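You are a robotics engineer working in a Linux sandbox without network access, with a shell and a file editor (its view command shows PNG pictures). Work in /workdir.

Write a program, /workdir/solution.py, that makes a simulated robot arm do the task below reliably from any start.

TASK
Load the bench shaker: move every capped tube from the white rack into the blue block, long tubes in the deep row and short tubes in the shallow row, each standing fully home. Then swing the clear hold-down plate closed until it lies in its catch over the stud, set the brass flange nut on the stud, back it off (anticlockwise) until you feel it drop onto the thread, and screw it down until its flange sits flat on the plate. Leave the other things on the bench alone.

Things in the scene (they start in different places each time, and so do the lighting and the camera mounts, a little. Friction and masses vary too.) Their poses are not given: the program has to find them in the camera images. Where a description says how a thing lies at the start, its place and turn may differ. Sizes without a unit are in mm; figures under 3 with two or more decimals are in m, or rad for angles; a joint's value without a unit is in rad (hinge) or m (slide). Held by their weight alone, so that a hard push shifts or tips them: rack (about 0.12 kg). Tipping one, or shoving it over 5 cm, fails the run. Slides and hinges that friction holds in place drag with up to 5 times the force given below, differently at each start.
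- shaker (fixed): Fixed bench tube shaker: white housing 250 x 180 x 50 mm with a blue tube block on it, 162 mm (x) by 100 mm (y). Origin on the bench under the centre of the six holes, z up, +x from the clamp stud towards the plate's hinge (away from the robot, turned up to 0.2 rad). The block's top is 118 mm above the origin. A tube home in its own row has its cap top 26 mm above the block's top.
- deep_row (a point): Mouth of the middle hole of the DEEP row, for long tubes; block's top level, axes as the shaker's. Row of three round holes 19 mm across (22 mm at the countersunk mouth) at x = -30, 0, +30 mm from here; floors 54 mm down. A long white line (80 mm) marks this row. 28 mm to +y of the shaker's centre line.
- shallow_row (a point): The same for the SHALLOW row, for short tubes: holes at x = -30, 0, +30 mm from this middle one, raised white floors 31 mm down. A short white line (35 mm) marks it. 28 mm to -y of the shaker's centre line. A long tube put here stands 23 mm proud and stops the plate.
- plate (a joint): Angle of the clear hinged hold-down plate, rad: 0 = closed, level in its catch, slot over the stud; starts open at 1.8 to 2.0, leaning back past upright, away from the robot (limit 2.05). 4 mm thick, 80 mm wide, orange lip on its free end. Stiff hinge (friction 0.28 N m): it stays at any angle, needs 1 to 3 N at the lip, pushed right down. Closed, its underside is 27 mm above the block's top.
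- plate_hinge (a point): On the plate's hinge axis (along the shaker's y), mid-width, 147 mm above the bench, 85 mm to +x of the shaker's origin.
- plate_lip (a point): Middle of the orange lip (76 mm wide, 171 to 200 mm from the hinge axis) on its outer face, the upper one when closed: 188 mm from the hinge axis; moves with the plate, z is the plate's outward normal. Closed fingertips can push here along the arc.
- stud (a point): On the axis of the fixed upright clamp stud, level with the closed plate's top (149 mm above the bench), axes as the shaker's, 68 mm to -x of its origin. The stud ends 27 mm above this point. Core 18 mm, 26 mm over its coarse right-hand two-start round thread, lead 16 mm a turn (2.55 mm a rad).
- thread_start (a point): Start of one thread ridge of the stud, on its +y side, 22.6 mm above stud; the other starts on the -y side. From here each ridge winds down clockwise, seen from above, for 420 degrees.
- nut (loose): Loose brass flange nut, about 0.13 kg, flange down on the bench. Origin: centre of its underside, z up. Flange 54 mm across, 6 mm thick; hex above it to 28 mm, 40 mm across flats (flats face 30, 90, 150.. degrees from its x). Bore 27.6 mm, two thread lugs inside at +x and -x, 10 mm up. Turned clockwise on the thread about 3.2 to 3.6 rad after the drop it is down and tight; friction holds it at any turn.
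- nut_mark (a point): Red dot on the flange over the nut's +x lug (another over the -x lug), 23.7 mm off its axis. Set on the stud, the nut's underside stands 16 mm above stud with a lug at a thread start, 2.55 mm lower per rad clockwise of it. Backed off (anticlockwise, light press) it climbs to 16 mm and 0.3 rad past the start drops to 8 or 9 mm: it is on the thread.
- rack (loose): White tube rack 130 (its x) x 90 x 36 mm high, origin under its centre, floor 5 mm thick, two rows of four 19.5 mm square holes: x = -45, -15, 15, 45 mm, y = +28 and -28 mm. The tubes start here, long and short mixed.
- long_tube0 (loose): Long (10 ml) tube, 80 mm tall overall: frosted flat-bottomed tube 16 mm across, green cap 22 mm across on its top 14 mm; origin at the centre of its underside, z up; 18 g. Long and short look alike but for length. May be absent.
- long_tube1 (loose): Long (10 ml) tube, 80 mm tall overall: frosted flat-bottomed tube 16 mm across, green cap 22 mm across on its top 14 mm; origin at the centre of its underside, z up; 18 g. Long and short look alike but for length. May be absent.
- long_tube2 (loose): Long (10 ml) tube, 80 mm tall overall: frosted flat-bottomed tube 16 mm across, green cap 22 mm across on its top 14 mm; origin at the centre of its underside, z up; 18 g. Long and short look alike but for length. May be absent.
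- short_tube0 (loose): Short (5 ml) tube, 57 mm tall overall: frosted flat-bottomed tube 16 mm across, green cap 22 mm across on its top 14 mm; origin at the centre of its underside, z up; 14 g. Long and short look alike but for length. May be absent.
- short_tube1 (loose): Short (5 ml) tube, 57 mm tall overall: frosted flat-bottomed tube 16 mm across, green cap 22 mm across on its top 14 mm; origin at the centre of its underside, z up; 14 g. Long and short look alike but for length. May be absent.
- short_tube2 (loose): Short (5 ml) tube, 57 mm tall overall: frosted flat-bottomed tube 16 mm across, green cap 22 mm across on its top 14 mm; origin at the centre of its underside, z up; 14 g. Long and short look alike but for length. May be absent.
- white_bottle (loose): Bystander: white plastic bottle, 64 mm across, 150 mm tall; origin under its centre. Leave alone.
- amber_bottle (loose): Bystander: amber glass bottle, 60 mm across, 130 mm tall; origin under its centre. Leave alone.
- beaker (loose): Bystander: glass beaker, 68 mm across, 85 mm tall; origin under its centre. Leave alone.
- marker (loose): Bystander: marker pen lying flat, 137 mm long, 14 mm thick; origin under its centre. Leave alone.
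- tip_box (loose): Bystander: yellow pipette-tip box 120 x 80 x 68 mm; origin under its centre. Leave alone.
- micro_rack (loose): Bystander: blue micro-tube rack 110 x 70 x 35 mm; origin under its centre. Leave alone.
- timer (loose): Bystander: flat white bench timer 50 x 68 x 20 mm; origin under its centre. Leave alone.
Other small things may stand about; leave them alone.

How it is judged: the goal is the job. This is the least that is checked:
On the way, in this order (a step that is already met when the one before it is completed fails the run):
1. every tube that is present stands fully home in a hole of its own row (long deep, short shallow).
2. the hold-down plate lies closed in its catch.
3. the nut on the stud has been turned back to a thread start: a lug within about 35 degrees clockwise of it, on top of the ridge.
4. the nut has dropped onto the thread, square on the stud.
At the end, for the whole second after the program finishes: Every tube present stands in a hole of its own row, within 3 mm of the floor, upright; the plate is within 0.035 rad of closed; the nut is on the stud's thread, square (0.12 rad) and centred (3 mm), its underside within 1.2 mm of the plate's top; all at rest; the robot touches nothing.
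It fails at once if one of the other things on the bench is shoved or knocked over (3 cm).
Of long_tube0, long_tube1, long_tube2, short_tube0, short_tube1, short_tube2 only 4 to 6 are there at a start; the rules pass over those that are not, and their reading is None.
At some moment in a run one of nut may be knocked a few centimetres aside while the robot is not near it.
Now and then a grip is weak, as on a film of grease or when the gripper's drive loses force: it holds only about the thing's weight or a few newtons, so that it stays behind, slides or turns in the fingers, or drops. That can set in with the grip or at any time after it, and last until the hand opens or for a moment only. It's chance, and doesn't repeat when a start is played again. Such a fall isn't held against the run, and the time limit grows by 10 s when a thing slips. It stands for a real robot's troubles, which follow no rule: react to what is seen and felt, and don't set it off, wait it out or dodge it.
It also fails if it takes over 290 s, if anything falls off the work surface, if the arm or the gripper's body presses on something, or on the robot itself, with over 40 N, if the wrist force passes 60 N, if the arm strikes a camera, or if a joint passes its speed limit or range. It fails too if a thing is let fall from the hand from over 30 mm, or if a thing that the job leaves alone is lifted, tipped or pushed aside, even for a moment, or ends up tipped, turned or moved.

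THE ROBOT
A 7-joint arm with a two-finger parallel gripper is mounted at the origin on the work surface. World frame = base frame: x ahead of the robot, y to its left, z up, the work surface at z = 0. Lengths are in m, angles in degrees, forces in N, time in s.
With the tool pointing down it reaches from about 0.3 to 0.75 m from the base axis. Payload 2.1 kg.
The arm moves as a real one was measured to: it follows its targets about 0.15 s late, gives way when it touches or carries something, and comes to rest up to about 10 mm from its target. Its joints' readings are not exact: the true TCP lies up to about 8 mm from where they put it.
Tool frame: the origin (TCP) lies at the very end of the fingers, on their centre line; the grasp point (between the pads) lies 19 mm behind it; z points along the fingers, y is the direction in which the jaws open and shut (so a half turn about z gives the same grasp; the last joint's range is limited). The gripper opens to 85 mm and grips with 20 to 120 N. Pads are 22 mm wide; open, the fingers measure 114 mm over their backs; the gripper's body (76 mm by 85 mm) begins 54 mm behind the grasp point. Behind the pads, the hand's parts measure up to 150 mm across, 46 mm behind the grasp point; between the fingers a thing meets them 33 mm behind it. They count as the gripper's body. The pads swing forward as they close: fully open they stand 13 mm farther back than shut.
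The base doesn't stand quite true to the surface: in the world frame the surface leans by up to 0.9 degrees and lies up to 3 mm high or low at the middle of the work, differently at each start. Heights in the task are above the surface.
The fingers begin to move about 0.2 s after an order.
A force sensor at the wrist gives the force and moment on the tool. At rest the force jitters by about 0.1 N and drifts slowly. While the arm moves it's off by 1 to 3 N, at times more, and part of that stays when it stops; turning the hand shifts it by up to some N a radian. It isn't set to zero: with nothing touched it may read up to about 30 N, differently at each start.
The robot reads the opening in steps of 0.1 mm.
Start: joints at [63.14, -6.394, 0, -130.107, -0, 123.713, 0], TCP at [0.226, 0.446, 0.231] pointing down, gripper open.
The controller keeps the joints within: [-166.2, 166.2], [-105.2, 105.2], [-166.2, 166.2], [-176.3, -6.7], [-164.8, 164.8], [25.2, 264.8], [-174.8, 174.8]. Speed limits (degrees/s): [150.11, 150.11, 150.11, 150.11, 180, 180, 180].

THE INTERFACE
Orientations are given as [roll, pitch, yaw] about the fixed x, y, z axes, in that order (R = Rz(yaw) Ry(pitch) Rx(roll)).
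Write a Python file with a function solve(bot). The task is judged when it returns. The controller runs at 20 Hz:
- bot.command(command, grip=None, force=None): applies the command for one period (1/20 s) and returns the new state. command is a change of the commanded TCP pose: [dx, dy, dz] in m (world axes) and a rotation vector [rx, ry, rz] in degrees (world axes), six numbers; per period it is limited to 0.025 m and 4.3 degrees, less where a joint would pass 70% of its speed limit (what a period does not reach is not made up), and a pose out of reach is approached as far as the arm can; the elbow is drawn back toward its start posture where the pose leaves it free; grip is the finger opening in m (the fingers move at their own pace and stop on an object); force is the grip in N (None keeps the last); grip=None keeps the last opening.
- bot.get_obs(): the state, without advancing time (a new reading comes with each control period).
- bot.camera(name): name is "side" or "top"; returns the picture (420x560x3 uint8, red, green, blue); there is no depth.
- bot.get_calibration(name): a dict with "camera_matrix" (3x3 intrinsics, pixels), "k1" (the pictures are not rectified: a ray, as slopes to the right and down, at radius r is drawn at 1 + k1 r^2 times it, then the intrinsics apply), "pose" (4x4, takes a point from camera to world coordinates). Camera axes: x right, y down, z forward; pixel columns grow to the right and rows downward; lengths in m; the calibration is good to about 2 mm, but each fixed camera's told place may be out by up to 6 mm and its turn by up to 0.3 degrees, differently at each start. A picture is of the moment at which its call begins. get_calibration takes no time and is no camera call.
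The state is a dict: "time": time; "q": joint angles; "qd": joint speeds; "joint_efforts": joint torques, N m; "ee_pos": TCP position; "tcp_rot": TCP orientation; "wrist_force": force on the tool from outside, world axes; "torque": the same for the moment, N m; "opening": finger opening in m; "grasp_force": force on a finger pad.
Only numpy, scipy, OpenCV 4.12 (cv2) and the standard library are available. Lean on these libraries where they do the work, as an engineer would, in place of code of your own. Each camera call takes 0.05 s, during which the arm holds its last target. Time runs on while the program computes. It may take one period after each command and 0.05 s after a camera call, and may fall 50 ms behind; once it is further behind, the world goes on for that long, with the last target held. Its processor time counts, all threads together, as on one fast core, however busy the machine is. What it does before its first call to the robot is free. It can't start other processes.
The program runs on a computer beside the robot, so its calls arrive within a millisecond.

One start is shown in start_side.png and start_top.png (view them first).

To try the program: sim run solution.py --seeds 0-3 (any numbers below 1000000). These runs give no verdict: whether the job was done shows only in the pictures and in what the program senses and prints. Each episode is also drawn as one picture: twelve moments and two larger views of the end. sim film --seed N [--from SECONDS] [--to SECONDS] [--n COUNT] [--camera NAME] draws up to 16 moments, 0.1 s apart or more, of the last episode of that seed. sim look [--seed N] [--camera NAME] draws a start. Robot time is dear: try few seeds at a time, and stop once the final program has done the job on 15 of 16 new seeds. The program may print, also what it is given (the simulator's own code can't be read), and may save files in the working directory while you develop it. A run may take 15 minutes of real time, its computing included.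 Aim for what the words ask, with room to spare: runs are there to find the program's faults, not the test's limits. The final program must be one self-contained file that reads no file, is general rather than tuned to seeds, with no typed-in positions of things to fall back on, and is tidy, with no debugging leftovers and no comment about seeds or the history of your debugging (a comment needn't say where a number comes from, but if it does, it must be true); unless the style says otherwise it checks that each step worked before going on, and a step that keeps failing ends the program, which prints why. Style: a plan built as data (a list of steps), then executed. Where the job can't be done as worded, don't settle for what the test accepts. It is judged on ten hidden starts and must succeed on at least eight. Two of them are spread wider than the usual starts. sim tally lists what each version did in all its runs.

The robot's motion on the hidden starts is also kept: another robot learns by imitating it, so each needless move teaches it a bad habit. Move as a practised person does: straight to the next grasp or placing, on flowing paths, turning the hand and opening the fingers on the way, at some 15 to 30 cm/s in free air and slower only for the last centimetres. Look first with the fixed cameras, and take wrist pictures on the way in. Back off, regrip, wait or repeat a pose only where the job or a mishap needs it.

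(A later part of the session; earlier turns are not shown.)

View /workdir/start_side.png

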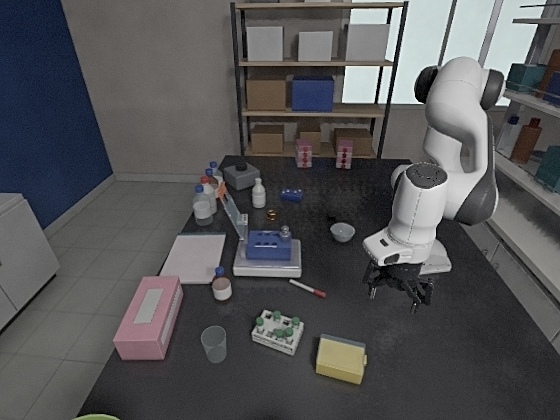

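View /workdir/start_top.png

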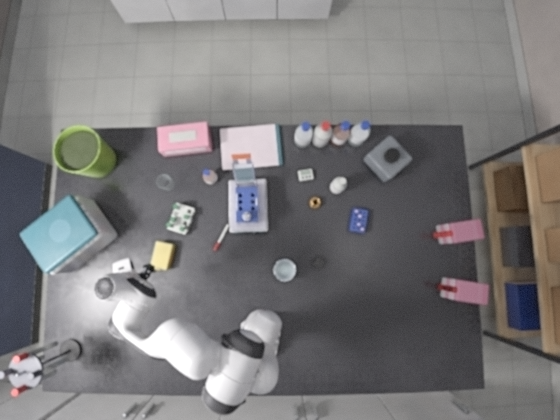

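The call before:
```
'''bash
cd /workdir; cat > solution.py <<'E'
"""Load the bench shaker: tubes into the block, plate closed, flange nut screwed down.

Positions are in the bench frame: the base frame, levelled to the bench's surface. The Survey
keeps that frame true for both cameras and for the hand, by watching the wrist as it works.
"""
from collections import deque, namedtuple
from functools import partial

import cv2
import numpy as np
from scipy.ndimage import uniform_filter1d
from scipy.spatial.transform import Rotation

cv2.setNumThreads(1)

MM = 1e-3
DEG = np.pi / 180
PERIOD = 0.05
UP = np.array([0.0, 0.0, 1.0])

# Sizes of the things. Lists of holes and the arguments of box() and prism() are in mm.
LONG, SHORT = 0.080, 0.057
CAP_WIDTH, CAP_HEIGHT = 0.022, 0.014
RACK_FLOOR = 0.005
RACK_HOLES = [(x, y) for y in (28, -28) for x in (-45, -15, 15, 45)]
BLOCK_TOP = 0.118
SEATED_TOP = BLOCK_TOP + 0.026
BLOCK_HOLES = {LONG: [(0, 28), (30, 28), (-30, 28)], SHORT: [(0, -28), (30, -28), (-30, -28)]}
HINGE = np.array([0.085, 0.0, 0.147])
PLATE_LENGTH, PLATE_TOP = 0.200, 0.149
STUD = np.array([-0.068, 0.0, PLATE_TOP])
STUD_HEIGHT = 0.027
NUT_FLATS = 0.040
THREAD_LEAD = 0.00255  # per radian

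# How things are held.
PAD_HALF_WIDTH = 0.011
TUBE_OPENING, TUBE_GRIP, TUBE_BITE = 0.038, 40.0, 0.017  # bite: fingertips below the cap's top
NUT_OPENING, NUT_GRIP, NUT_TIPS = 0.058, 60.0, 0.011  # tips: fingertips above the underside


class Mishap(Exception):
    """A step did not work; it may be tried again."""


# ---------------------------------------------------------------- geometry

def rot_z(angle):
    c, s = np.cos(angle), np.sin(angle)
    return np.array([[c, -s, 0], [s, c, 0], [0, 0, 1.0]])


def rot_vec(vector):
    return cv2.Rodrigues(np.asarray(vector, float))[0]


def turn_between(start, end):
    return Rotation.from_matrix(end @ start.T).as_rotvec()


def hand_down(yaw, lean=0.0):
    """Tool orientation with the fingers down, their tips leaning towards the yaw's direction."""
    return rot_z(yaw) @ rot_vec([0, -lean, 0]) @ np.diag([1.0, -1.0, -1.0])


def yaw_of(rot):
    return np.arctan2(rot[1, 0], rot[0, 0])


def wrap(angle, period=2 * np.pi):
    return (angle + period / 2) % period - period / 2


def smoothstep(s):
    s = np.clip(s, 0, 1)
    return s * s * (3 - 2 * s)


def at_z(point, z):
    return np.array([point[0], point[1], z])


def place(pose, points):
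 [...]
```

# ---------------------------------------------------------------- finding the things

def rough_shaker(camera, image):
    blue = (image[..., 2] - image[..., 0]) / (image.sum(2) + 60) > 0.12
    blobs = camera.blobs(blue, BLOCK_TOP)
    if not blobs:
        raise Mishap("no blue block in view")
    (x, y), _, angle = cv2.minAreaRect(np.float32(max(blobs, key=lambda blob: blob[1])[2][:, :2]))
    yaw = wrap(angle * DEG, np.pi / 2)
    return np.array([x, y, yaw]) + rot_z(yaw) @ [0.008, 0, 0]


def fit_shaker(camera, image, pose):
    """The shaker's pose from the six holes and the two white lines."""
    holes = BLOCK_HOLES[LONG] + BLOCK_HOLES[SHORT]
    grey = image.mean(2)
    x, y = np.meshgrid(*[np.arange(-32, 33) * 1.5] * 2)
    template = 1.0 * ((abs(x) < 40) & (abs(y - 44) < 2.5) | (abs(x) < 17.5) & (abs(y + 44) < 2.5))
    template -= 0.6 * sum(np.hypot(x - u, y - v) < 9 for u, v in holes)
    template = cv2.GaussianBlur(np.float32(template), (0, 0), 2)
    score, pose = camera.match(grey, pose, BLOCK_TOP, template, 20, 1.5 * MM)
    if score < 0.5:
        raise Mishap(f"the {camera.name} camera cannot make out the block's holes")
    marks = [(box((-40, 40), (42.3, 46.3), [118]), 1), (box((-17.5, 17.5), (-46.3, -42.3), [118]), 2)]
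    marks += [(prism(u, v, 8.5, [118]), 3 + i) for i, (u, v) in enumerate(holes)]
    for _ in range(2):
        sketch = Sketch(camera, grey, place(pose, box((-44, 48), (-46, 47), [118])), margin=0)
        pose = sketch.fit(partial(placed, marks), pose, [1.5 * MM, 1.5 * MM, 0.03])
    return pose


def cap_shape(hole, top):
    return prism(*hole, CAP_WIDTH / 2 / MM, [(top - CAP_HEIGHT) / MM, top / MM])


def rough_rack(side, side_image, top, top_image):
    caps = side.blobs(is_green(side_image), 0.065)
    if not caps:
        raise Mishap("no green caps in view")
    centre = np.median(np.vstack([points for _, _, points in caps]), axis=0)
    x, y = np.meshgrid(*[np.arange(-20, 21) * 4.0] * 2)
    template = cv2.GaussianBlur(np.float32((abs(x) < 65) & (abs(y) < 47)), (0, 0), 1)
    bright = np.ascontiguousarray(top_image[..., 1])
    tries = [top.match(bright, np.r_[centre[:2], yaw], 0.03, template, 16, 4 * MM)
             for yaw in np.arange(-90, 90, 6) * DEG]
    return max(tries, key=lambda found: found[0])[1]


def fit_rack(camera, image, pose, tubes):
    """The rack's pose from its outline; tubes maps each filled hole to its tube's length."""
    parts = [(box((-65, 65), (-45, 45), (0, 36)), 1), (box((-65, 65), (-45, 45), [36]), 2)]
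    parts += [(box((x - 10, x + 10), (y - 10, y + 10), [36]), 3) for x, y in RACK_HOLES]
    parts += [(prism(*hole, 8, (36, length / MM), 8), 4) for hole, length in tubes.items()]
    parts += [(cap_shape(hole, RACK_FLOOR + length), 5) for hole, length in tubes.items()]
    sketch = Sketch(camera, image, place(pose, box((-68, 68), (-48, 48), (0, 40))))
    return sketch.fit(partial(placed, parts), pose, [1.5 * MM, 1.5 * MM, 0.03], rounds=10, outlier=40)


def fit_caps(camera, image, pose, tubes):
    """The rack's pose, shifted so that it agrees with the caps."""
    rack = [(place(pose, box((-65, 65), (-45, 45), (0, 36))), 1)]
    caps = [(cap_shape(hole, RACK_FLOOR + length), 2) for hole, length in tubes.items()]
    sketch = Sketch(camera, greenness(image), place(pose, box((-62, 62), (-45, 45), (40, 90))))
    return np.r_[sketch.fit(lambda xy: rack + placed(caps, np.r_[xy, pose[2]]), pose[:2], [1.5 * MM] * 2), pose[2]]


def caps_seen(camera, image, pose, options):
    """Those of the options (hole, height of the cap's top) where a green cap is, one to a hole."""
    shapes = {option: place(pose, cap_shape(*option)) for option in options}
    green = np.clip((image[..., 1] - np.maximum(image[..., 0], image[..., 2])) / 20, 0, 1)
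    sketch = Sketch(camera, green, np.vstack(list(shapes.values())))
    covers = {option: sketch.cover([(shape, 1)])[:, 1] for option, shape in shapes.items()}
    unexplained, found = sketch.seen[:, 0], {}
    while True:
        scores = {option: cover @ unexplained / cover.sum()
                  for option, cover in covers.items() if option[0] not in found}
        if not scores or max(scores.values()) < 0.35:
            return found
        hole, top = max(scores, key=scores.get)
        found[hole] = top
        unexplained = np.maximum(unexplained - covers[hole, top], 0)


def tubes_in_rack(camera, image, pose):
    lengths = {RACK_FLOOR + length: length for length in (LONG, SHORT)}
    found = caps_seen(camera, image, pose, [(hole, top) for hole in RACK_HOLES for top in lengths])
    return {hole: lengths[top] for hole, top in found.items()}


def plate_point(angle, radius, height=0.0):
    """A point of the plate, in the shaker's axes."""
    return HINGE + rot_vec([0, angle, 0]) @ [-radius, 0, height]


def plate_angle(camera, image, shaker):
    """The hinge angle at which the lip falls on the most orange."""
    angles = np.arange(-0.05, 2.15, 0.01)
    lip = box((-196, -185, -175), (-30, -15, 0, 15, 30), [2])
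    points = HINGE + lip @ Rotation.from_rotvec(np.outer(angles, [0, 1, 0])).as_matrix().transpose(0, 2, 1)
    red, green, blue = cv2.split(cv2.remap(image, np.float32(camera.project(place(shaker, points))), None,
                                           cv2.INTER_LINEAR))
    score = np.maximum(np.minimum(red - green, 3 * (green - blue)), 0).mean(1)
    if score.max() < 15:
        return None
    return np.average(angles, weights=np.maximum(score - 0.75 * score.max(), 0))


NUT_PARTS = [(prism(0, 0, 27, (0, 6), 24), 1), (prism(0, 0, 23.1, (6, 28), 6), 2),
             (prism(0, 0, 23.1, [28], 6), 3), (prism(0, 0, 13.8, [28]), 4)]


def rough_nut(camera, image):
    """The brass-coloured ring of the nut's size, seen from above."""
    red, green, blue = cv2.split(image)
    brass = (red - blue > 22) & (green - blue > 11) & (red - green > 4) & (red - green < 1.6 * (green - blue))
    x, y = np.meshgrid(*[np.arange(-13, 14) * 3.0] * 2)
    ring = cv2.GaussianBlur(np.float32((np.hypot(x, y) < 26) & (np.hypot(x, y) > 10)), (0, 0), 1.3)
    tries = [camera.match(red - 0.5 * blue, at_z(centre, 0), 0.015, ring, 3, 3 * MM)
             for centre, area, _ in camera.blobs(brass, 0.015) if 0.0009 < area < 0.005]
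    score, pose = max(tries, key=lambda found: found[0], default=(0, None))
    return pose if score > 0.6 else None


def fit_nut(camera, image, pose, rounds=8):
    """The nut's place for a given turn, and how badly that fits."""
    sketch = Sketch(camera, image, place(pose, prism(0, 0, 28, (0, 28))), margin=2)
    xy = sketch.fit(lambda xy: placed(NUT_PARTS, np.r_[xy, pose[2]]), pose[:2], [1.5 * MM] * 2, rounds, outlier=40)
    return np.r_[xy, pose[2]], sketch.misfit


# ---------------------------------------------------------------- calibration while working

Sighting = namedtuple("Sighting", "camera pixel height yaw")
Reading = namedtuple("Reading", "time q qd efforts pos rot force torque opening squeeze")


def reading_of(state):
    return Reading(state["time"], np.radians(state["q"]), np.radians(state["qd"]), np.array(state["joint_efforts"]),
                   np.array(state["ee_pos"]), Rotation.from_euler("xyz", state["tcp_rot"], degrees=True).as_matrix(),
                   np.array(state["wrist_force"]), np.array(state["torque"]), state["opening"], state["grasp_force"])


class Survey:
    """Kalman filter over the errors of the cameras, the bench's level and the joint readings."""
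    CAMERAS = {"side": slice(0, 7), "top": slice(7, 14)}  # place, turn, focal length
    BENCH = slice(14, 17)  # height, lean about x and about y
    JOINTS = slice(17, 24)
    FINGERS = slice(24, 27)
    SHAKER = slice(27, 30)
    SPREAD = np.r_[([0.003] * 3 + [0.002] * 3 + [0.002]) * 2, 0.0018, 0.007, 0.007,
                   [0.0025] * 7, 0.001, 0.0006, 0.0006, 0.0007, 0.0007, 0.0003]
    SAG = np.array([1.1, 1.1, 1.8, 1.8, 1.1, 1.1, 1.1]) * 1e-4  # rad per N m, unseen by the readings
    PIVOT = np.array([0.5, 0.0, 0.0])

    def __init__(self, bot):
        self.told = {name: bot.get_calibration(name) for name in self.CAMERAS}
        self.errors = np.zeros(len(self.SPREAD))
        self.covariance = np.diag(self.SPREAD ** 2)

    def levelling(self, errors):
        height, roll, pitch = errors[self.BENCH]
        frame = np.eye(4)
        frame[:3, :3] = rot_vec([-roll, -pitch, 0])
        frame[:3, 3] = self.PIVOT - frame[:3, :3] @ self.PIVOT - height * UP
        return frame

    def camera(self, name, errors=None):
        errors = self.errors if errors is None else errors
        told, own, level = self.told[name], errors[self.CAMERAS[name]], self.levelling(errors)
        pose, matrix = np.array(told["pose"]), np.array(told["camera_matrix"], float)
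        matrix[[0, 1], [0, 1]] *= 1 + own[6]
        return Camera(name, matrix, told["k1"], level[:3, :3] @ rot_vec(own[3:6]) @ pose[:3, :3],
                      carry(level, pose[:3, 3] + own[:3]))

    def wrist(self, reading, errors=None):
        """Frame on the last joint's axis, fixed to the link before it."""
        errors = self.errors if errors is None else errors
        q = reading.q + errors[self.JOINTS] - self.SAG * reading.efforts
        return self.levelling(errors) @ joint_frames(np.r_[q[:6], 0])[6]

    def hand(self, reading, errors=None):
        """The true tool frame."""
        errors = self.errors if errors is None else errors
        tool = np.eye(4)
        tool[:3, :3] = rot_z(reading.q[6] + errors[self.JOINTS][6])
        tool[:3, 3] = tool[:3, :3] @ (errors[self.FINGERS] + (TOOL + 0.001) * UP)
        return self.wrist(reading, errors) @ tool

    def sighting(self, camera, pose, height):
        """A pose found in a picture, kept as a pixel so that it gains from later corrections."""
        return Sighting(camera.name, camera.project(at_z(pose, height)), height, pose[2])

    def locate(self, sighting, errors=None):
        point = self.camera(sighting.camera, errors).at_height(sighting.pixel, sighting.height)
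        return np.r_[point[:2], sighting.yaw]

    def learn(self, mismatch, noise, gate=4.0):
        """Take in that mismatch(errors) should be zero, unless that is beyond belief."""
        gap = mismatch(self.errors)
        slope = np.array([mismatch(self.errors + d) - gap for d in np.eye(len(self.errors)) * 1e-5]).T / 1e-5
        spread = slope @ self.covariance @ slope.T + noise
        if gap @ np.linalg.solve(spread, gap) > gate ** 2:
            return False
        gain = np.linalg.solve(spread, slope @ self.covariance).T
        self.errors = self.errors - gain @ gap
        self.covariance = self.covariance - gain @ spread @ gain.T
        return True

    def same_thing(self, one, other, doubt):
        return self.learn(lambda errors: (self.locate(one, errors) - self.locate(other, errors))[:2],
                          np.diag(np.square(doubt)))

    def follow_edge(self, name, image, frame_of, strokes, inside, brighter, contrast):
        """Learn from an outline on the robot, given as strokes of points in frame_of(errors)."""
        camera, frame = self.camera(name), frame_of(self.errors)
        strokes_seen = [camera.project(carry(frame, stroke)) for stroke in strokes]
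        centre = camera.project(carry(frame, inside))
        normals = brighter * np.vstack([outward_normals(stroke, centre) for stroke in strokes_seen])
        found = edge_shift(image, np.vstack(strokes_seen), normals, contrast)
        if found is None:
            return False
        mark = np.vstack(strokes).mean(0)
        seen = camera.project(carry(frame, mark)) + found[0]
        return self.learn(lambda errors: self.camera(name, errors).project(carry(frame_of(errors), mark)) - seen,
                          found[1])

    def watch_wrist_cap(self, image, reading):
        """Top camera: the dark, sloping cap over the last joint."""
        a = np.arange(50, 311, 13) * DEG
        centre = np.array([-0.5, 1.7, -70.8]) * MM
        outline = centre + np.c_[32.2 * np.cos(a), 31.6 * np.sin(a), 10 * np.cos(a)] * MM
        self.follow_edge("top", image, partial(self.wrist, reading), [outline], centre, 1, 6)

    def watch_wrist_rim(self, image, reading):
        """Side camera: the white wrist's lower rim against the black gripper."""
        frame = self.wrist(reading)
        view = frame[:3, :3].T @ (self.camera("side").pos - frame[:3, 3])
        a = np.arctan2(view[1], view[0]) + np.arange(-70, 71, 7) * DEG
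        a = a[np.abs(wrap(a - reading.q[6] - np.pi / 4)) > 50 * DEG]  # clear of the wrist's handle
        if len(a) > 14:
            outline = np.c_[43.9 * np.cos(a), 43.9 * np.sin(a), np.full(len(a), 99.0)] * MM
            self.follow_edge("side", image, partial(self.wrist, reading), [outline], 0.099 * UP, -1, 15)

    def watch_fingertip(self, image, reading):
        """Side camera: the nearer fingertip, where it shows against the white rack."""
        frame = self.hand(reading)
        view = frame[:3, :3].T @ (self.camera("side").pos - frame[:3, 3])
        inner, outer = np.sign(view[1]) * (reading.opening / 2 / MM + np.array([0, 7.6]))
        tip = -pad_setback(reading.opening) / MM
        strokes = [box([x], [inner if x * view[0] > 0 else outer], tip - np.arange(2, 15, 3)) for x in (-9.75, 9.75)]
        strokes.append(box(np.arange(-6, 7, 3), [outer], [tip]))
        inside = np.array([0, (inner + outer) / 2, tip - 8]) * MM
        self.follow_edge("side", image, partial(self.hand, reading), strokes, inside, 1, 25)


# ---------------------------------------------------------------- moving

def rounded(points, speeds, radii):
    """Dense points and speed limits along a line through points, its corners rounded."""
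    line, limits = [points[0]], [speeds[0]]
    for i, corner in enumerate(points[1:], 1):
        last = i == len(points) - 1
        before = line[-1] - corner
        after = corner - corner if last else points[i + 1] - corner
        room = np.linalg.norm(after) * (1 if i == len(points) - 2 else 0.6)
        radius = 0 if last else min(radii[i - 1], np.linalg.norm(before), room)
        enter, leave = (corner + radius * leg / (np.linalg.norm(leg) + 1e-12) for leg in (before, after))
        count = int(np.linalg.norm(enter - line[-1]) / 0.003) + 1
        line += list(np.linspace(line[-1], enter, count + 1)[1:])
        limits += [speeds[i - 1]] * count
        if not last:
            s = np.linspace(0, 1, 17)[1:, None]
            line += list((1 - s) ** 2 * enter + 2 * s * (1 - s) * corner + s * s * leave)
            limits += list(np.linspace(speeds[i - 1], speeds[i], 16))
    return np.array(line), np.array(limits, float)


class Path:
    """A line of points, timed within its speed limits and smoothed so that the arm does not swing."""
    ACCELERATION, SMOOTHING, TICK = 0.8, 0.325, 0.025

    def __init__(self, line, limits, end_speed=0.0, least_time=0.0):
        keep = np.r_[True, np.linalg.norm(np.diff(line, axis=0), axis=1) > 1e-6]
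        keep[-1] |= keep.sum() < 3
        line, limits = line[keep], limits[keep].copy()
        if len(line) < 3:
            line, limits = np.linspace(line[0], line[-1] + 1e-6, 3), np.full(3, limits[0])
        gaps = np.linalg.norm(np.diff(line, axis=0), axis=1) + 1e-9
        heading = np.diff(line, axis=0) / gaps[:, None]
        bend = 2 * np.linalg.norm(np.diff(heading, axis=0), axis=1) / (gaps[1:] + gaps[:-1])
        limits[1:-1] = np.minimum(limits[1:-1], np.sqrt(self.ACCELERATION / (bend + 1e-9)))
        limits[0], limits[-1] = 0, end_speed
        run = np.r_[0, np.cumsum(gaps)]
        speed = np.sqrt(np.min(limits ** 2 + 2 * self.ACCELERATION * np.abs(run[:, None] - run), axis=1))
        times = np.r_[0, np.cumsum(2 * gaps / (speed[1:] + speed[:-1]))]
        times = times * max(1, least_time / times[-1]) + self.SMOOTHING / 2
        self.duration = times[-1] + (0 if end_speed else self.SMOOTHING / 2)
        self.ticks = np.arange(-0.2, self.duration + 0.4, self.TICK)
        index = np.interp(self.ticks, times, np.arange(len(line)))
        points = np.array([np.interp(index, np.arange(len(line)), axis) for axis in line.T]).T
        points += np.outer(np.maximum(self.ticks - times[-1], 0), end_speed * heading[-1])
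        smooth = partial(uniform_filter1d, size=round(self.SMOOTHING / self.TICK), axis=0, mode="nearest")
        points = smooth(points)
        acceleration = np.gradient(np.gradient(points, self.TICK, axis=0), self.TICK, axis=0)
        self.table = np.c_[points, acceleration, smooth(index) / (len(line) - 1), smooth(np.interp(
            self.ticks, times, run / run[-1]))]

    def at(self, time):
        """Position, acceleration, share of the line's points passed and share of its length run."""
        row = np.array([np.interp(time, self.ticks, column) for column in self.table.T])
        return row[:3], row[3:6], row[6], row[7]


class Arm:
    """Makes the true hand follow its aim, against the arm's softness and joint friction."""
    STIFFNESS = np.diag([34.5, 23.2, 49.4, 14.6, 6.1, 26.5, 10.0])
    FLANGE_STIFFNESS = np.repeat([672.0, 1.3], 3)
    FRICTION = np.array([0.94, 1.3, 0.27, 0.52, 0.14, 0.62, 0.19])
    DAMPING = np.array([3.6, 3.8, 3.9, 3.2, 0.25, 0.9, 0.78])
    MASS, UPPER_ARM_INERTIA = 3.8, 0.83
    LAG = 0.174
    TRIM_GAIN = np.array([2.5, 2.5, 2.5, 2.0, 2.0, 1.5])
    TRIM_LIMIT = np.repeat([0.02, 0.06], 3)
    TURN_SPEED = 75 * DEG
    FORCE_LIMIT = 28.0

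    def __init__(self, bot, survey):
        self.bot, self.survey = bot, survey
        self.recent = deque(maxlen=8)
        self.read(bot.get_obs())
        self.sent, self.sent_rot = self.now.pos, self.now.rot
        self.trim, self.rubbing = np.zeros(6), np.zeros(7)
        self.zero_force = self.now.force
        self.holding = None  # the narrowest opening at which the thing in the hand is still there
        self.relax()

    def read(self, state):
        self.now = reading_of(state)
        frame = self.survey.hand(self.now)
        self.pos, self.rot = frame[:3, 3], frame[:3, :3]
        self.recent.append((self.now, self.pos))

    def relax(self):
        """Aim at where the hand is."""
        self.aim, self.aim_rot = self.pos.copy(), self.rot
        self.aims = deque([(self.now.time - PERIOD, self.aim, self.aim_rot)], maxlen=8)
        self.error = np.zeros(6)

    def tare(self):
        self.zero_force = np.median([reading.force for reading, _ in self.recent][-5:], axis=0)

    @property
    def push(self):
        return self.now.force - self.zero_force

    def stalled(self):
        return abs(self.recent[-1][1][2] - self.recent[-6][1][2]) < 0.3 * MM

    def lead(self, twist, acceleration):
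        """How far the target must run ahead to overcome friction, damping and inertia."""
        frames = joint_frames(self.now.q)
        tool, flange = jacobian(frames, TOOL), jacobian(frames, FLANGE)
        inverse = np.linalg.pinv(tool, 0.02)
        qd = inverse @ twist + self.now.qd - inverse @ tool @ self.now.qd
        qdd = inverse[:, :3] @ acceleration
        self.rubbing += 0.6 * (np.tanh(qd / 0.012) - self.rubbing)
        torque = self.FRICTION * self.rubbing + self.DAMPING * qd + self.MASS * flange[:3].T @ flange[:3] @ qdd
        torque[1] += self.UPPER_ARM_INERTIA * qdd[1]
        return tool @ np.linalg.solve(self.STIFFNESS + flange.T * self.FLANGE_STIFFNESS @ flange, torque)

    def step(self, aim, rot, trim=1.0, grip=None, force=None, acceleration=np.zeros(3), when=None, twist=None):
        """One control period. trim masks the axes on which the following error is worked off."""
        when = self.bot.get_obs()["time"] if when is None else when
        if twist is None:
            twist = np.r_[aim - self.aim, turn_between(self.aim_rot, rot)] / max(when - self.aims[-1][0], PERIOD)
        self.aim, self.aim_rot = np.array(aim), rot
        self.aims.append((when, self.aim, rot))
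        self.trim = np.clip(self.trim + trim * self.TRIM_GAIN * self.error * PERIOD, -self.TRIM_LIMIT, self.TRIM_LIMIT)
        extra = self.trim + self.lead(twist, acceleration)
        true = self.survey.hand(self.now)
        move = self.aim + extra[:3] + self.now.pos - true[:3, 3] - self.sent
        turn = turn_between(self.sent_rot, self.now.rot @ true[:3, :3].T @ rot_vec(extra[3:]) @ rot
                            if False else self.survey.levelling(self.survey.errors)[:3, :3].T @ rot_vec(extra[3:]) @ rot)
        move *= min(1, 0.024 / (np.linalg.norm(move) + 1e-12))
        turn *= min(1, 4.25 * DEG / (np.linalg.norm(turn) + 1e-12))
        self.sent, self.sent_rot = self.sent + move, rot_vec(turn) @ self.sent_rot
        self.read(self.bot.command(np.r_[move, turn / DEG], grip=grip, force=force))

        times, aims, rots = zip(*self.aims)
        gaps = np.c_[np.array(aims) - self.pos, Rotation.from_matrix(np.array(rots) @ self.rot.T).as_rotvec()]
        self.error = np.array([np.interp(self.now.time - self.LAG, times, gap) for gap in gaps.T])
        if np.linalg.norm(self.push) > self.FORCE_LIMIT:
            self.relax()
            raise Mishap("the hand met something hard")
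        if self.holding and self.now.opening < self.holding:
            self.holding = None
            raise Mishap("it slipped out of the fingers")

    def picture(self, name):
        reading = reading_of(self.bot.get_obs())
        return np.float32(self.bot.camera(name)), reading

    def follow(self, path, rot_at, shift=None, looks=(), grips=(), force=None):
        """Run along a path.

        rot_at(passed, run) gives the orientation and shift() the latest correction of the path's end.
        looks are (time, camera, use) and grips (time, opening), with negative times counted from the end.
        """
        looks, grips = (sorted(((t % path.duration, *rest) for t, *rest in cues if -t < path.duration),
                               key=lambda cue: cue[0]) for cues in (looks, grips))
        start, time, offset = self.bot.get_obs()["time"] - PERIOD, 0.0, np.zeros(3)
        last, last_time = np.r_[path.at(0)[0]], 0.0
        while time < path.duration:
            time = min(self.bot.get_obs()["time"] - start, time + 2 * PERIOD)
            start = self.bot.get_obs()["time"] - time
            look = looks.pop(0) if looks and looks[0][0] <= time else None
            grip = grips.pop(0)[1] if grips and grips[0][0] <= time else None
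            if look:
                time += PERIOD / 2  # this target also serves while the picture is taken
            point, acceleration, passed, run = path.at(time)
            if shift:
                offset = shift() * smoothstep(time / path.duration / 0.6)
            rot = rot_at(passed, run)
            twist = np.r_[point - last, turn_between(self.aim_rot, rot)] / max(time - last_time, PERIOD / 2)
            last, last_time = point, time
            self.step(point + offset, rot, 1.0, grip, force, acceleration, start + time, twist)
            if look:
                look[2](*self.picture(look[1]))

    def travel(self, vias, goal, rot, speeds, radii, end_speed=0.0, turning=(0.0, 0.8), **cues):
        """Flow past the vias to goal(), turning to rot over the given stretch of the way."""
        first_goal, start_rot = goal(), self.aim_rot
        turn = turn_between(start_rot, rot)
        turn_time = 1.3 * np.linalg.norm(turn) / self.TURN_SPEED / (turning[1] - turning[0])
        path = Path(*rounded([self.aim, *vias, first_goal], speeds, radii), end_speed, turn_time)
        clock = np.interp(turning, path.table[:, 7], np.clip(path.ticks, 0, path.duration))

        def rot_at(_, run):
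            time = np.interp(run, path.table[:, 7], path.ticks)
            return rot_vec(turn * smoothstep((time - max(clock[0], 0)) / (clock[1] - max(clock[0], 0)))) @ start_rot

        self.follow(path, rot_at, lambda: goal() - first_goal, **cues)

    def work_fingers(self, opening, done, force=None, trim=0.0, look=None):
        """Hold still and move the fingers until done(reading)."""
        for tick in range(24):
            self.step(self.aim, self.aim_rot, trim, opening, force)
            if look and tick == 0:
                look[1](*self.picture(look[0]))
            if done(self.now):
                return

    def grasp(self, force):
        self.work_fingers(0.0, lambda now: now.opening < 0.003 or (
            now.squeeze > 0.2 * force and abs(now.opening - self.recent[-2][0].opening) < 0.3 * MM), force)
        return self.now.opening

    def release(self, opening, look=None):
        self.holding = None
        self.work_fingers(opening, lambda now: now.opening > opening - 0.006, look=look)

    def sink(self, speeds, limit, guided_below, arrived):
        """Lower the hand until it rests on something, and say whether it does.

        speeds is a table of (height, speed) whose lowest row ends the search. Below guided_below the hand
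        gives way sideways. It stops at the first touch where arrived(), and elsewhere once pressing does not help.
        """
        heights, rates = np.array(sorted(speeds)).T
        for _ in range(160):
            push = self.push
            if push[2] > 0.45 * limit and (arrived() or push[2] > 0.75 * limit and self.stalled()):
                return True
            if self.pos[2] < heights[0]:
                break
            rate = np.interp(self.aim[2], heights, rates)
            if push[2] > 2.5:
                rate = min(rate, 3 * MM * (limit - push[2]))
            guided = self.pos[2] < guided_below
            sideways = guided * 3 * MM * (push - np.clip(push, -0.8, 0.8)) * [1, 1, 0]
            trim = np.array([not guided, not guided, 0, 1, 1, 1], float)
            self.step(self.aim + (sideways - rate * UP) * PERIOD, self.aim_rot, trim, twist=np.r_[-rate * UP, 0, 0, 0])
        return False


# ---------------------------------------------------------------- the job

def search_pattern(step):
    ring = [rot_z(a)[:, 0] for a in np.array([90, 270, 0, 180, 45, 225, 135, 315]) * DEG]
    return [step * v for v in ring] + [1.9 * step * v for v in ring]


class Job:
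    def __init__(self, bot):
        self.survey = Survey(bot)
        self.arm = Arm(bot, self.survey)
        self.shaker_sightings = self.rack_sighting = self.nut_sighting = None
        self.tubes = {}  # filled holes of the rack and the length of the tube in each
        self.plate = None
        self.held = None

    # -- looking

    def shaker(self, errors=None):
        return np.mean([self.survey.locate(sighting, errors) for sighting in self.shaker_sightings], axis=0)

    def on_shaker(self, point, errors=None):
        own = (self.survey.errors if errors is None else errors)[Survey.SHAKER]
        return place(self.shaker(errors), point) + own

    def look_around(self):
        survey = self.survey
        side_image, _ = self.arm.picture("side")
        top_image, reading = self.arm.picture("top")
        side, top = survey.camera("side"), survey.camera("top")

        from_top = fit_shaker(top, top_image, rough_shaker(top, top_image))
        from_side = fit_shaker(side, side_image, from_top)
        self.shaker_sightings = [survey.sighting(side, from_side, BLOCK_TOP), survey.sighting(top, from_top, BLOCK_TOP)]
        survey.same_thing(*self.shaker_sightings, (0.001, 0.0014))
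        side, top = survey.camera("side"), survey.camera("top")

        rack = fit_rack(side, side_image, rough_rack(side, side_image, top, top_image), {})
        self.tubes = tubes_in_rack(side, side_image, rack)
        if not self.tubes or any(list(self.tubes.values()).count(length) > 3 for length in BLOCK_HOLES):
            raise Mishap("cannot make out the tubes in the rack")
        rack = fit_rack(side, side_image, rack, self.tubes)
        self.rack_sighting = survey.sighting(side, fit_caps(side, side_image, rack, self.tubes), 0.065)
        survey.same_thing(self.rack_sighting, survey.sighting(top, fit_caps(top, top_image, rack, self.tubes), 0.065),
                          (0.0014, 0.0018))
        self.see_nut(top_image, reading)
        self.see_nut_from_side(side_image, reading)
        self.see_plate(top_image, reading)
        survey.watch_wrist_cap(top_image, reading)

    def see_rack(self, image, _):
        side = self.survey.camera("side")
        rack = fit_rack(side, image, self.survey.locate(self.rack_sighting), self.tubes)
        self.tubes = tubes_in_rack(side, image, rack)
        if self.tubes:
            rack = fit_caps(side, image, rack, self.tubes)
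        self.rack_sighting = self.survey.sighting(side, rack, 0.065)

    def see_plate(self, image, _):
        self.plate = plate_angle(self.survey.camera("top"), image, self.shaker())

    def see_nut(self, image, _):
        top = self.survey.camera("top")
        pose = rough_nut(top, image)
        if pose is not None:
            pose[2] = self.nut_sighting.yaw if self.nut_sighting else 0
            self.nut_sighting = self.survey.sighting(top, fit_nut(top, image, pose)[0], 0.015)

    def see_nut_from_side(self, image, _):
        """A second view of the nut: it levels the bench there and hints at how the hexagon is turned."""
        if self.nut_sighting is None:
            return
        side = self.survey.camera("side")
        pose = fit_nut(side, image, self.survey.locate(self.nut_sighting))[0]
        self.survey.same_thing(self.survey.sighting(side, pose, 0.015), self.nut_sighting, (0.002, 0.003))
        yaws = np.arange(6) * 10 * DEG
        misfits = np.array([fit_nut(side, image, np.r_[pose[:2], yaw], rounds=2)[1] for yaw in yaws])
        self.nut_sighting = self.nut_sighting._replace(yaw=np.angle(-misfits @ np.exp(6j * yaws)) / 6)

    def watch_hand_at_rack(self, image, reading):
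        self.survey.watch_wrist_rim(image, reading)
        if self.arm.pos[2] < 0.13:
            self.survey.watch_fingertip(image, reading)

    # -- holding

    def take_hold(self, locate, force, widths):
        """Close on the upright thing whose underside is at locate(errors), and note how it sits in the hand."""
        opening = self.arm.grasp(force)
        if not widths[0] < opening < widths[1]:
            raise Mishap(f"the fingers closed to {opening / MM:.1f} mm")
        reading = self.arm.now

        def underside(errors=None):
            return carry(np.linalg.inv(self.survey.hand(reading, errors)), locate(errors)) * [1, 0, 1]

        self.held = underside
        self.arm.holding = widths[0] - 0.004
        self.arm.relax()

    def held_at(self, errors=None):
        return carry(self.survey.hand(self.arm.now, errors), self.held(errors))

    def upright_rot(self, yaw):
        """The hand's orientation, turned to yaw, in which the thing just taken stays upright."""
        lean = np.arcsin(np.clip(-self.arm.rot[:, 0] @ -UP, -0.1, 0.1))
        return hand_down(yaw, lean)

    def feel_for_seat(self, target, rot, speeds, mouth, seat, limit):
        """Lower the held thing over target() until its underside rests between the heights of seat."""
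        arm = self.arm
        above = -(rot @ self.held())
        speeds = [(height + above[2], speed) for height, speed in speeds]
        for offset in search_pattern(0.003):
            arm.tare()
            touched = arm.sink(speeds, limit, mouth + above[2] + 0.001, lambda: self.held_at()[2] < seat[1])
            height = self.held_at()[2]
            if height < seat[1]:
                return touched and height > seat[0]
            arm.relax()
            clear = max(mouth, height) + 0.005
            arm.travel([at_z(arm.aim, clear + above[2])], lambda: at_z(target() + offset, clear) + above, rot,
                       [0.05, 0.05], [0.003])
        raise Mishap("cannot find the way in")

    # -- tubes

    def beside_block(self, x, z):
        """Where the hand passes on its way to and from the block, clear of the stud and the open plate."""
        return self.on_shaker([x, 0.10, z])

    def fetch_tube(self, length):
        arm, survey = self.arm, self.survey
        holes = [hole for hole in self.tubes if self.tubes[hole] == length]
        if not holes:
            raise Mishap("the tube is not in the rack")
        hole = holes[0]

        def underside(errors=None):
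            return place(survey.locate(self.rack_sighting, errors), np.r_[hole, 0] * MM + RACK_FLOOR * UP)

        def goal():
            return underside() + (length - TUBE_BITE) * UP

        over = at_z(goal(), RACK_FLOOR + length + 0.065)
        vias, speeds, radii = [over], [0.28, 0.12], [0.05]
        x, y, _ = rot_z(self.shaker()[2]).T @ (arm.aim - at_z(self.shaker(), 0))
        if abs(y) < 0.06:
            height = max(SEATED_TOP + 0.035, arm.aim[2])
            vias = [at_z(arm.aim, height), self.beside_block(x, height - 0.005), over]
            speeds, radii = [0.2, 0.28, 0.28, 0.12], [0.028, 0.05, 0.05]
        looks = [(-1.3, "top", survey.watch_wrist_cap), (-1.1, "side", self.watch_hand_at_rack),
                 (-0.9, "top", survey.watch_wrist_cap), (-0.7, "side", self.watch_hand_at_rack),
                 (-0.5, "side", self.watch_hand_at_rack)]
        arm.travel(vias, goal, hand_down(self.rack_sighting.yaw), speeds, radii, turning=(0.15 * (len(vias) > 1), 0.85),
                   looks=looks, grips=[(0, TUBE_OPENING), (-0.08, 0.0)], force=TUBE_GRIP)
        self.take_hold(underside, TUBE_GRIP, (0.019, 0.026))
        del self.tubes[hole]

    def seat_tube(self, length, hole):
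        arm, survey = self.arm, self.survey
        floor = SEATED_TOP - length

        def seat(errors=None):
            return self.on_shaker(np.r_[hole, 0] * MM + floor * UP, errors)

        rot = self.upright_rot(self.shaker()[2])

        def goal():
            return at_z(seat(), BLOCK_TOP + 0.010) - rot @ self.held()

        high = goal()[2] + 0.05
        vias = [at_z(arm.aim, high - 0.012), self.beside_block(hole[0] * MM, high), at_z(goal(), high)]
        looks = [(-1.0, "side", survey.watch_wrist_rim), (-0.8, "top", survey.watch_wrist_cap),
                 (-0.6, "side", survey.watch_wrist_rim)]
        arm.travel(vias, goal, rot, [0.25, 0.28, 0.25, 0.09], [0.06, 0.06, 0.032], end_speed=0.035,
                   turning=(0.2, 0.85), looks=looks)
        speeds = [(BLOCK_TOP - 0.004, 0.035), (BLOCK_TOP - 0.012, 0.07), (floor + 0.010, 0.07),
                  (floor + 0.003, 0.025), (floor - 0.006, 0.025)]
        if self.feel_for_seat(seat, rot, speeds, BLOCK_TOP, (floor - 0.004, floor + 0.004), 7.0):
            survey.learn(lambda errors: self.held_at(errors) - seat(errors), np.diag([0.002, 0.002, 0.0007]) ** 2, 3.0)
        arm.relax()
        arm.release(TUBE_OPENING, look=("side", self.see_rack))

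    # -- plate

    def fingertip_on_plate(self, angle, lean):
        """Where the TCP is, in the shaker's axes, when the shut fingers bear on the lip."""
        edge = plate_point(angle, PLATE_LENGTH, 0.002)
        if angle > np.pi / 2 - lean:  # the finger's side hooks the edge
            corner = edge + 0.016 * np.array([np.sin(lean), 0, -np.cos(lean)])
        else:  # the finger's end presses on the face
            corner = plate_point(angle, PLATE_LENGTH - np.interp(angle, [0.1, 0.9], [-0.002, 0.016]), 0.002)
        return corner + PAD_HALF_WIDTH * np.array([np.cos(lean), 0, np.sin(lean)])

    def close_plate(self):
        arm, survey = self.arm, self.survey
        if self.plate is None:
            raise Mishap("cannot see the plate's lip")
        yaw, start = self.shaker()[2], self.plate + 0.06
        reach = np.linalg.norm(self.on_shaker(self.fingertip_on_plate(start, 0))[:2])
        most_lean = np.interp(reach, [0.68, 0.82], [5 * DEG, 28 * DEG])
        angles = np.linspace(start, 0.06, 120)
        leans = most_lean * smoothstep((angles - 0.3) / (start - 0.3))
        arc = self.on_shaker([self.fingertip_on_plate(*pair) for pair in zip(angles, leans)])

        edge = self.on_shaker(plate_point(self.plate, PLATE_LENGTH))
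        behind = at_z(arc[0], edge[2] + 0.03) + rot_z(yaw) @ [0.004, 0, 0]
        before = edge + rot_z(yaw) @ [-0.055, 0, 0.03]
        arm.travel([arm.aim + 0.07 * UP, before, behind], lambda: arc[0], hand_down(yaw, most_lean),
                   [0.22, 0.26, 0.2, 0.12], [0.04, 0.045, 0.025], turning=(0.2, 0.9), grips=[(0.7, 0.0)], force=TUBE_GRIP)

        arm.tare()
        limits = np.interp(angles, [0.06, 0.5, start - 0.25, start - 0.08], [0.05, 0.18, 0.18, 0.06])
        arm.follow(Path(arc, limits, end_speed=0.03),
                   lambda passed, _: hand_down(yaw, np.interp(passed * (len(leans) - 1), range(len(leans)), leans)))
        for _ in range(60):
            if arm.push[2] > 12 and arm.stalled():
                break
            arm.step(arm.aim - np.clip(3 * MM * (16 - arm.push[2]), 0, 0.03) * PERIOD * UP, arm.aim_rot,
                     np.array([1, 1, 0, 1, 1, 1.0]))
        gap = arm.pos[2] - PLATE_TOP
        arm.relax()
        if abs(gap) > 0.006:
            raise Mishap(f"the plate stopped {gap / MM:.0f} mm from its catch")

    # -- nut

    def fetch_nut(self):
        arm, survey = self.arm, self.survey
        self.see_nut(*arm.picture("top"))
        if self.nut_sighting is None:
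            raise Mishap("cannot see the nut")

        def underside(errors=None):
            return at_z(survey.locate(self.nut_sighting, errors), 0)

        def goal():
            return underside() + NUT_TIPS * UP

        yaw = wrap(self.nut_sighting.yaw, np.pi / 3)
        looks = [(-1.1, "top", survey.watch_wrist_cap), (-0.8, "top", survey.watch_wrist_cap),
                 (-0.55, "top", survey.watch_wrist_cap)]
        arm.travel([at_z(arm.aim, 0.215), at_z(goal(), 0.2)], goal, hand_down(yaw), [0.2, 0.28, 0.2], [0.03, 0.07],
                   turning=(0.1, 0.7), looks=looks, grips=[(0.6, NUT_OPENING)], force=NUT_GRIP)
        self.take_hold(underside, NUT_GRIP, (0.037, 0.049))

    def set_nut(self):
        arm, survey = self.arm, self.survey
        rot = self.upright_rot(self.shaker()[2] - 10 * DEG)
        top = PLATE_TOP + STUD_HEIGHT

        def goal():
            return at_z(self.on_shaker(STUD), top + 0.008) - rot @ self.held()

        high = goal()[2] + 0.04
        looks = [(-0.8, "top", survey.watch_wrist_cap), (-0.55, "side", survey.watch_wrist_rim)]
        arm.travel([at_z(arm.aim, high), at_z(goal(), high)], goal, rot, [0.25, 0.25, 0.08], [0.07, 0.028],
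                   end_speed=0.025, turning=(0.3, 0.85), looks=looks)
        seat = (PLATE_TOP + 0.004, PLATE_TOP + 0.019)
        self.feel_for_seat(partial(self.on_shaker, STUD), rot, [(top, 0.025), (PLATE_TOP + 0.002, 0.025)], top, seat, 7.0)

    def twist_nut(self, rate, press):
        """One period of turning the nut about the stud, riding its thread with a light press."""
        arm = self.arm
        push, turn = arm.push, rot_z(rate * PERIOD)
        axis = arm.aim + arm.aim_rot @ self.held()
        climb = THREAD_LEAD * rate + np.clip(3 * MM * (push[2] - press), -0.02, 0.02)
        sideways = 1.5 * MM * (push - np.clip(push, -3, 3)) * [1, 1, 0]
        arm.step(axis + turn @ (arm.aim - axis) + (climb * UP + sideways) * PERIOD, turn @ arm.aim_rot,
                 np.array([0, 0, 0, 1, 1, 0.0]), twist=np.r_[0, 0, 0, 0, 0, rate])

    def wrist_room(self, direction):
        """How far the hand can still turn; anticlockwise (+1) runs the last joint down."""
        lagging = direction * wrap(yaw_of(self.arm.aim_rot) - yaw_of(self.arm.rot))
        return 171 * DEG + direction * self.arm.now.q[6] - lagging

    def regrip_nut(self, turn):
        arm = self.arm
        height = self.held_at()[2]
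        arm.relax()
        arm.release(NUT_OPENING)
        rot = hand_down(yaw_of(arm.rot) + turn)
        centre = arm.pos + arm.rot @ self.held()
        arm.travel([], lambda: at_z(centre, height + NUT_TIPS), rot, [0.05], [], turning=(0, 1))
        self.take_hold(lambda errors=None: at_z(centre, height), NUT_GRIP, (0.037, 0.049))

    def back_off_nut(self):
        arm = self.arm
        crest, turned, rate = -np.inf, 0.0, 0.0
        while turned < 1.4 * np.pi:
            if self.wrist_room(1) < 2 * DEG:
                self.regrip_nut(-60 * DEG)
                rate = 0.0
            height = self.held_at()[2]
            crest = max(crest, height) if turned > 5 * DEG else height
            if crest - height > 0.0045 and arm.push[2] > 2:
                return
            falling = crest - height > 0.0025
            wanted = (not falling or arm.push[2] > 2) * min(Arm.TURN_SPEED * 0.8, 5 * self.wrist_room(1))
            rate += np.clip(wanted - rate, -0.5, 0.25)
            self.twist_nut(rate, 5.0)
            turned += rate * PERIOD
        raise Mishap("the nut does not drop onto the thread")

    def screw_down_nut(self):
        arm = self.arm
        turned, rate = 0.0, 0.0
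        free = arm.now.torque[2]
        while turned < 4.8:
            if self.wrist_room(-1) < 2 * DEG:
                self.regrip_nut(60 * DEG)
                rate = 0.0
            if arm.now.torque[2] - free > 0.8:
                break
            wanted = min(np.interp(turned, [2.8, 3.3], [Arm.TURN_SPEED, 30 * DEG]), 5 * self.wrist_room(-1))
            rate += np.clip(wanted - rate, -0.5, 0.25)
            self.twist_nut(-rate, 3.0)
            turned += rate * PERIOD
        gap = self.held_at()[2] - PLATE_TOP
        print("nut", turned, gap)
        arm.relax()
        arm.release(NUT_OPENING)

    def withdraw(self):
        goal = self.arm.aim + 0.07 * UP
        self.arm.travel([], lambda: goal, self.arm.aim_rot, [0.2], [])


Step = namedtuple("Step", "name actions tries")


def make_plan(job):
    plan = []
    for length, kind in ((LONG, "long"), (SHORT, "short")):
        count = list(job.tubes.values()).count(length)
        for number, hole in enumerate(BLOCK_HOLES[length][:count], 1):
            plan.append(Step(f"move {kind} tube {number}",
                             [partial(job.fetch_tube, length), partial(job.seat_tube, length, hole)], 1))
    return plan + [
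        Step("close the plate", [job.close_plate], 1),
        Step("set the nut on the stud", [job.fetch_nut, job.set_nut], 1),
        Step("start the thread and screw the nut down", [job.back_off_nut, job.screw_down_nut], 1),
        Step("withdraw", [job.withdraw], 1)]


def execute(plan):
    for step in plan:
        for _ in range(step.tries):
            try:
                for action in step.actions:
                    action()
                break
            except Mishap as mishap:
                print(f"{step.name}: {mishap}")
        else:
            print(f"Giving up: could not {step.name}.")
            return False
    return True


def solve(bot):
    job = Job(bot)
    if execute([Step("find the things", [job.look_around], 3)]) and execute(make_plan(job)):
        print("The shaker is loaded.")
E
python3 - <<'E'
s=open('/workdir/solution.py').read()
a=s.index("        turn = turn_between(self.sent_rot, self.now.rot @"); b=s.index("        move *= min(1, 0.024")
s=s[:a]+"""        level = self.survey.levelling(self.survey.errors)[:3, :3]
        turn = turn_between(self.sent_rot, level.T @ rot_vec(extra[3:]) @ rot)
"""+s[b:]
open('/workdir/solution.py','w').write(s)
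E
cat > hook.py <<'E'

import time as _t
def _wrap(cls,name,post=None):
    f=getattr(cls,name)
    def g(self,*a,**k):
        t0=REC.b.get_obs()['time']; c=_t.process_time()
        r=f(self,*a,**k)
        REC.N.append((name,t0,REC.b.get_obs()['time'],_t.process_time()-c,post(self,r,a) if post else None)); return r
    setattr(cls,name,g)
_oi=Job.__init__
def _init(self,bot):
    _oi(self,bot); A=self.arm
    bot.extra=lambda:dict(aim=A.aim.copy(),sent=A.sent,err=A.error,trim=A.trim,pos=A.pos,zero=A.zero_force,yaw=yaw_of(A.rot),ayaw=yaw_of(A.aim_rot))
Job.__init__=_init
_r=lambda v:np.round(np.array(v)*1e3,1).tolist()
def _loc(j,p): return _r(rot_z(j.shaker()[2]).T@(p-j.on_shaker([0,0,0])))
for n in ('fetch_tube','seat_tube','close_plate','fetch_nut','set_nut','back_off_nut','screw_down_nut','regrip_nut','see_rack','see_nut','see_nut_from_side','look_around'):
    _wrap(Job,n,lambda j,r,a,n=n:{'close_plate':lambda:_loc(j,j.arm.pos),'look_around':lambda:(j.tubes.copy(),j.plate,_r(j.shaker()),_r(j.survey.locate(j.nut_sighting))),'see_rack':lambda:(len(j.tubes),_r(j.survey.locate(j.rack_sighting))),
      'back_off_nut':lambda:(_loc(j,j.held_at()),round((yaw_of(j.arm.rot)-j.shaker()[2])/DEG)),'screw_down_nut':lambda:(_loc(j,j.held_at()),round((yaw_of(j.arm.rot)-j.shaker()[2])/DEG)),'fetch_nut':lambda:round(yaw_of(j.arm.rot)/DEG)}.get(n,lambda:None)())
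_wrap(Job,'take_hold',lambda j,r,a:(_r(j.arm.now.opening),_r(j.held()),_r(carry(np.linalg.inv(j.survey.hand(j.arm.now)),a[0]())[1])))
_wrap(Job,'feel_for_seat',lambda j,r,a:(r,_loc(j,j.held_at())))
_wrap(Arm,'sink',lambda A,r,a:(r,np.round(A.push,1).tolist()))
_wrap(Survey,'learn',lambda s,r,a:(r,np.round(a[0](s.errors),4).tolist()))
_wrap(Survey,'follow_edge',lambda s,r,a:(a[0],a[-1],r))
E
cat > dev.sh <<'E'
#!/bin/bash
# dev.sh seeds : run the solution with a recorder attached
(cat solution.py; echo "TAG='run'"; cat hook.py; cat rec.py) > dev.py
sim run dev.py --seeds $1
E
chmod +x dev.sh
cat > show.py <<'E'
from v import *
import sys
D=pickle.load(open(f'd/run{sys.argv[1]}.pkl','rb')); L=D['L']
t0,t1=(float(sys.argv[2]),float(sys.argv[3])) if len(sys.argv)>3 else (0,999)
for n in D['N']:
    if t0<=n[2]<=t1 and (n[0] not in ('learn','follow_edge','see_nut') or len(sys.argv)>4): print(n[0],'%.2f %.2f cpu %.3f'%n[1:4],n[4])
L=[l for l in L if t0<=l['time']<=t1]
g=lambda k:np.array([l[k] for l in L]); t=g('time')
plot('d/a0.png',t,[('z',np.c_[g('pos')[:,2],g('aim')[:,2]]*1e3),('v',np.gradient(g('ee_pos'),t,axis=0)),('err mm',np.clip(g('err')[:,:3]*1e3,-6,6)),('rot',np.clip(np.degrees(g('err')[:,3:]),-3,3)),('F',g('wrist_force')-g('zero')),('Tz',g('torque')[:,2]-g('torque')[0,2]),('open,squeeze,q7/4',np.c_[g('opening')*1e3,g('grasp_force'),g('q')[:,6]/4])],H=200)
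E
cat > fake.py <<'E'
import pickle,numpy as np,time,solution as S
from v import load
class B:
    def __init__(s,D): s.D=D
    def get_obs(s): return s.D['obs']
    def get_calibration(s,n): return s.D[n+'_cal']
    def camera(s,n): return s.D[n][0]
if __name__=='__main__':
  np.set_printoptions(precision=1,suppress=True)
  for k in range(12):
    t=time.time(); j=S.Job(B(load(k))); j.look_around(); print(k,round(time.time()-t,2),j.shaker()*1e3,j.survey.locate(j.rack_sighting)*1e3,list(j.tubes.values()),j.plate,j.nut_sighting and j.survey.locate(j.nut_sighting)*1e3,j.survey.errors[14:17]*1e3)
E
python3 fake.py
```

```text
0 0.2 [ 568.7  -12.5 -195.3] [576.3 315.1   3.6] [0.08, 0.057, 0.08, 0.057, 0.057] 1.9623921000312112 [ 571.8 -294.4 -413.5] [-0.2  8.9 -0.2]
1 0.19 [569.  -31.9 176.5] [463.4 405.4  24.4] [0.08, 0.057, 0.08, 0.057] 1.9573723345731844 [ 503.2 -340.5   95.8] [0.1 3.5 4.9]
2 0.18 [ 558.7   -9.6 -159.4] [ 575.5  173.8 -524.5] [0.08, 0.057, 0.057, 0.08, 0.08] 1.9166260643763167 [ 442.8 -401.6 -331. ] [-0.8  8.8 -1.3]
3 0.19 [546.4 -18.2  27.7] [416.3 394.4  27.1] [0.08, 0.057, 0.08, 0.08, 0.057, 0.057] 1.81112101530537 [ 389.7 -309.4 -328.1] [-0.1  0.9 -0.4]
4 0.17 [ 580.6   13.6 -158.2] [515.3 297.3 154.6] [0.08, 0.057, 0.057, 0.057, 0.08] 1.9245589436769162 [ 476.4 -216.4  152.3] [-0.3  2.7  3.1]
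5 0.16 [495.3 -18.3 104.4] [530.7 229.3 -88.7] [0.08, 0.057, 0.08, 0.057] 1.9666743443305716 [ 395.6 -384.5   -4.3] [ 0.1 10.  -1.6]
6 0.18 [567.7  -5.3 -48.8] [580.6 214.4  68. ] [0.08, 0.057, 0.08, 0.08, 0.057, 0.057] 2.0081326072186205 [ 514.5 -246.3  480.3] [ 0.2  1.3 -0. ]
7 0.19 [ 553.9   56.8 -103.7] [484.2 259.7 -40.8] [0.057, 0.057, 0.08, 0.08, 0.057] 1.8493648670152583 [ 432.8 -291.7 -336.8] [0.4 8.5 0.4]
8 0.2 [551.1  -6.7  -5.7] [ 553.5  279.3 -174.3] [0.057, 0.08, 0.057, 0.08, 0.08] 1.9961987104608183 [ 445.8 -171.8 -113.5] [ 0.6  4.1 -0.1]
9 0.22 [581.   -8.1 115.2] [ 531.1  294.8 -200.9] [0.057, 0.08, 0.08, 0.08, 0.057, 0.057] 1.9471846823748515 [ 443.5 -260.9  -52.3] [-1.7  0.5  5.5]
10 0.19 [ 581.1  -16.9 -139.4] [ 424.2  243.4 -285.7] [0.057, 0.057, 0.08, 0.08] 1.9139580599627184 [ 539.1 -376.2  265.4] [-0.6  7.3  5.4]
11 0.19 [ 515.7  -69.7 -187.9] [470.5 225.2 598.6] [0.057, 0.08, 0.057, 0.08, 0.08] 1.8412438487560248 [ 585.4 -345.7 -234.4] [-0.3 -2.7 -0.8]
```

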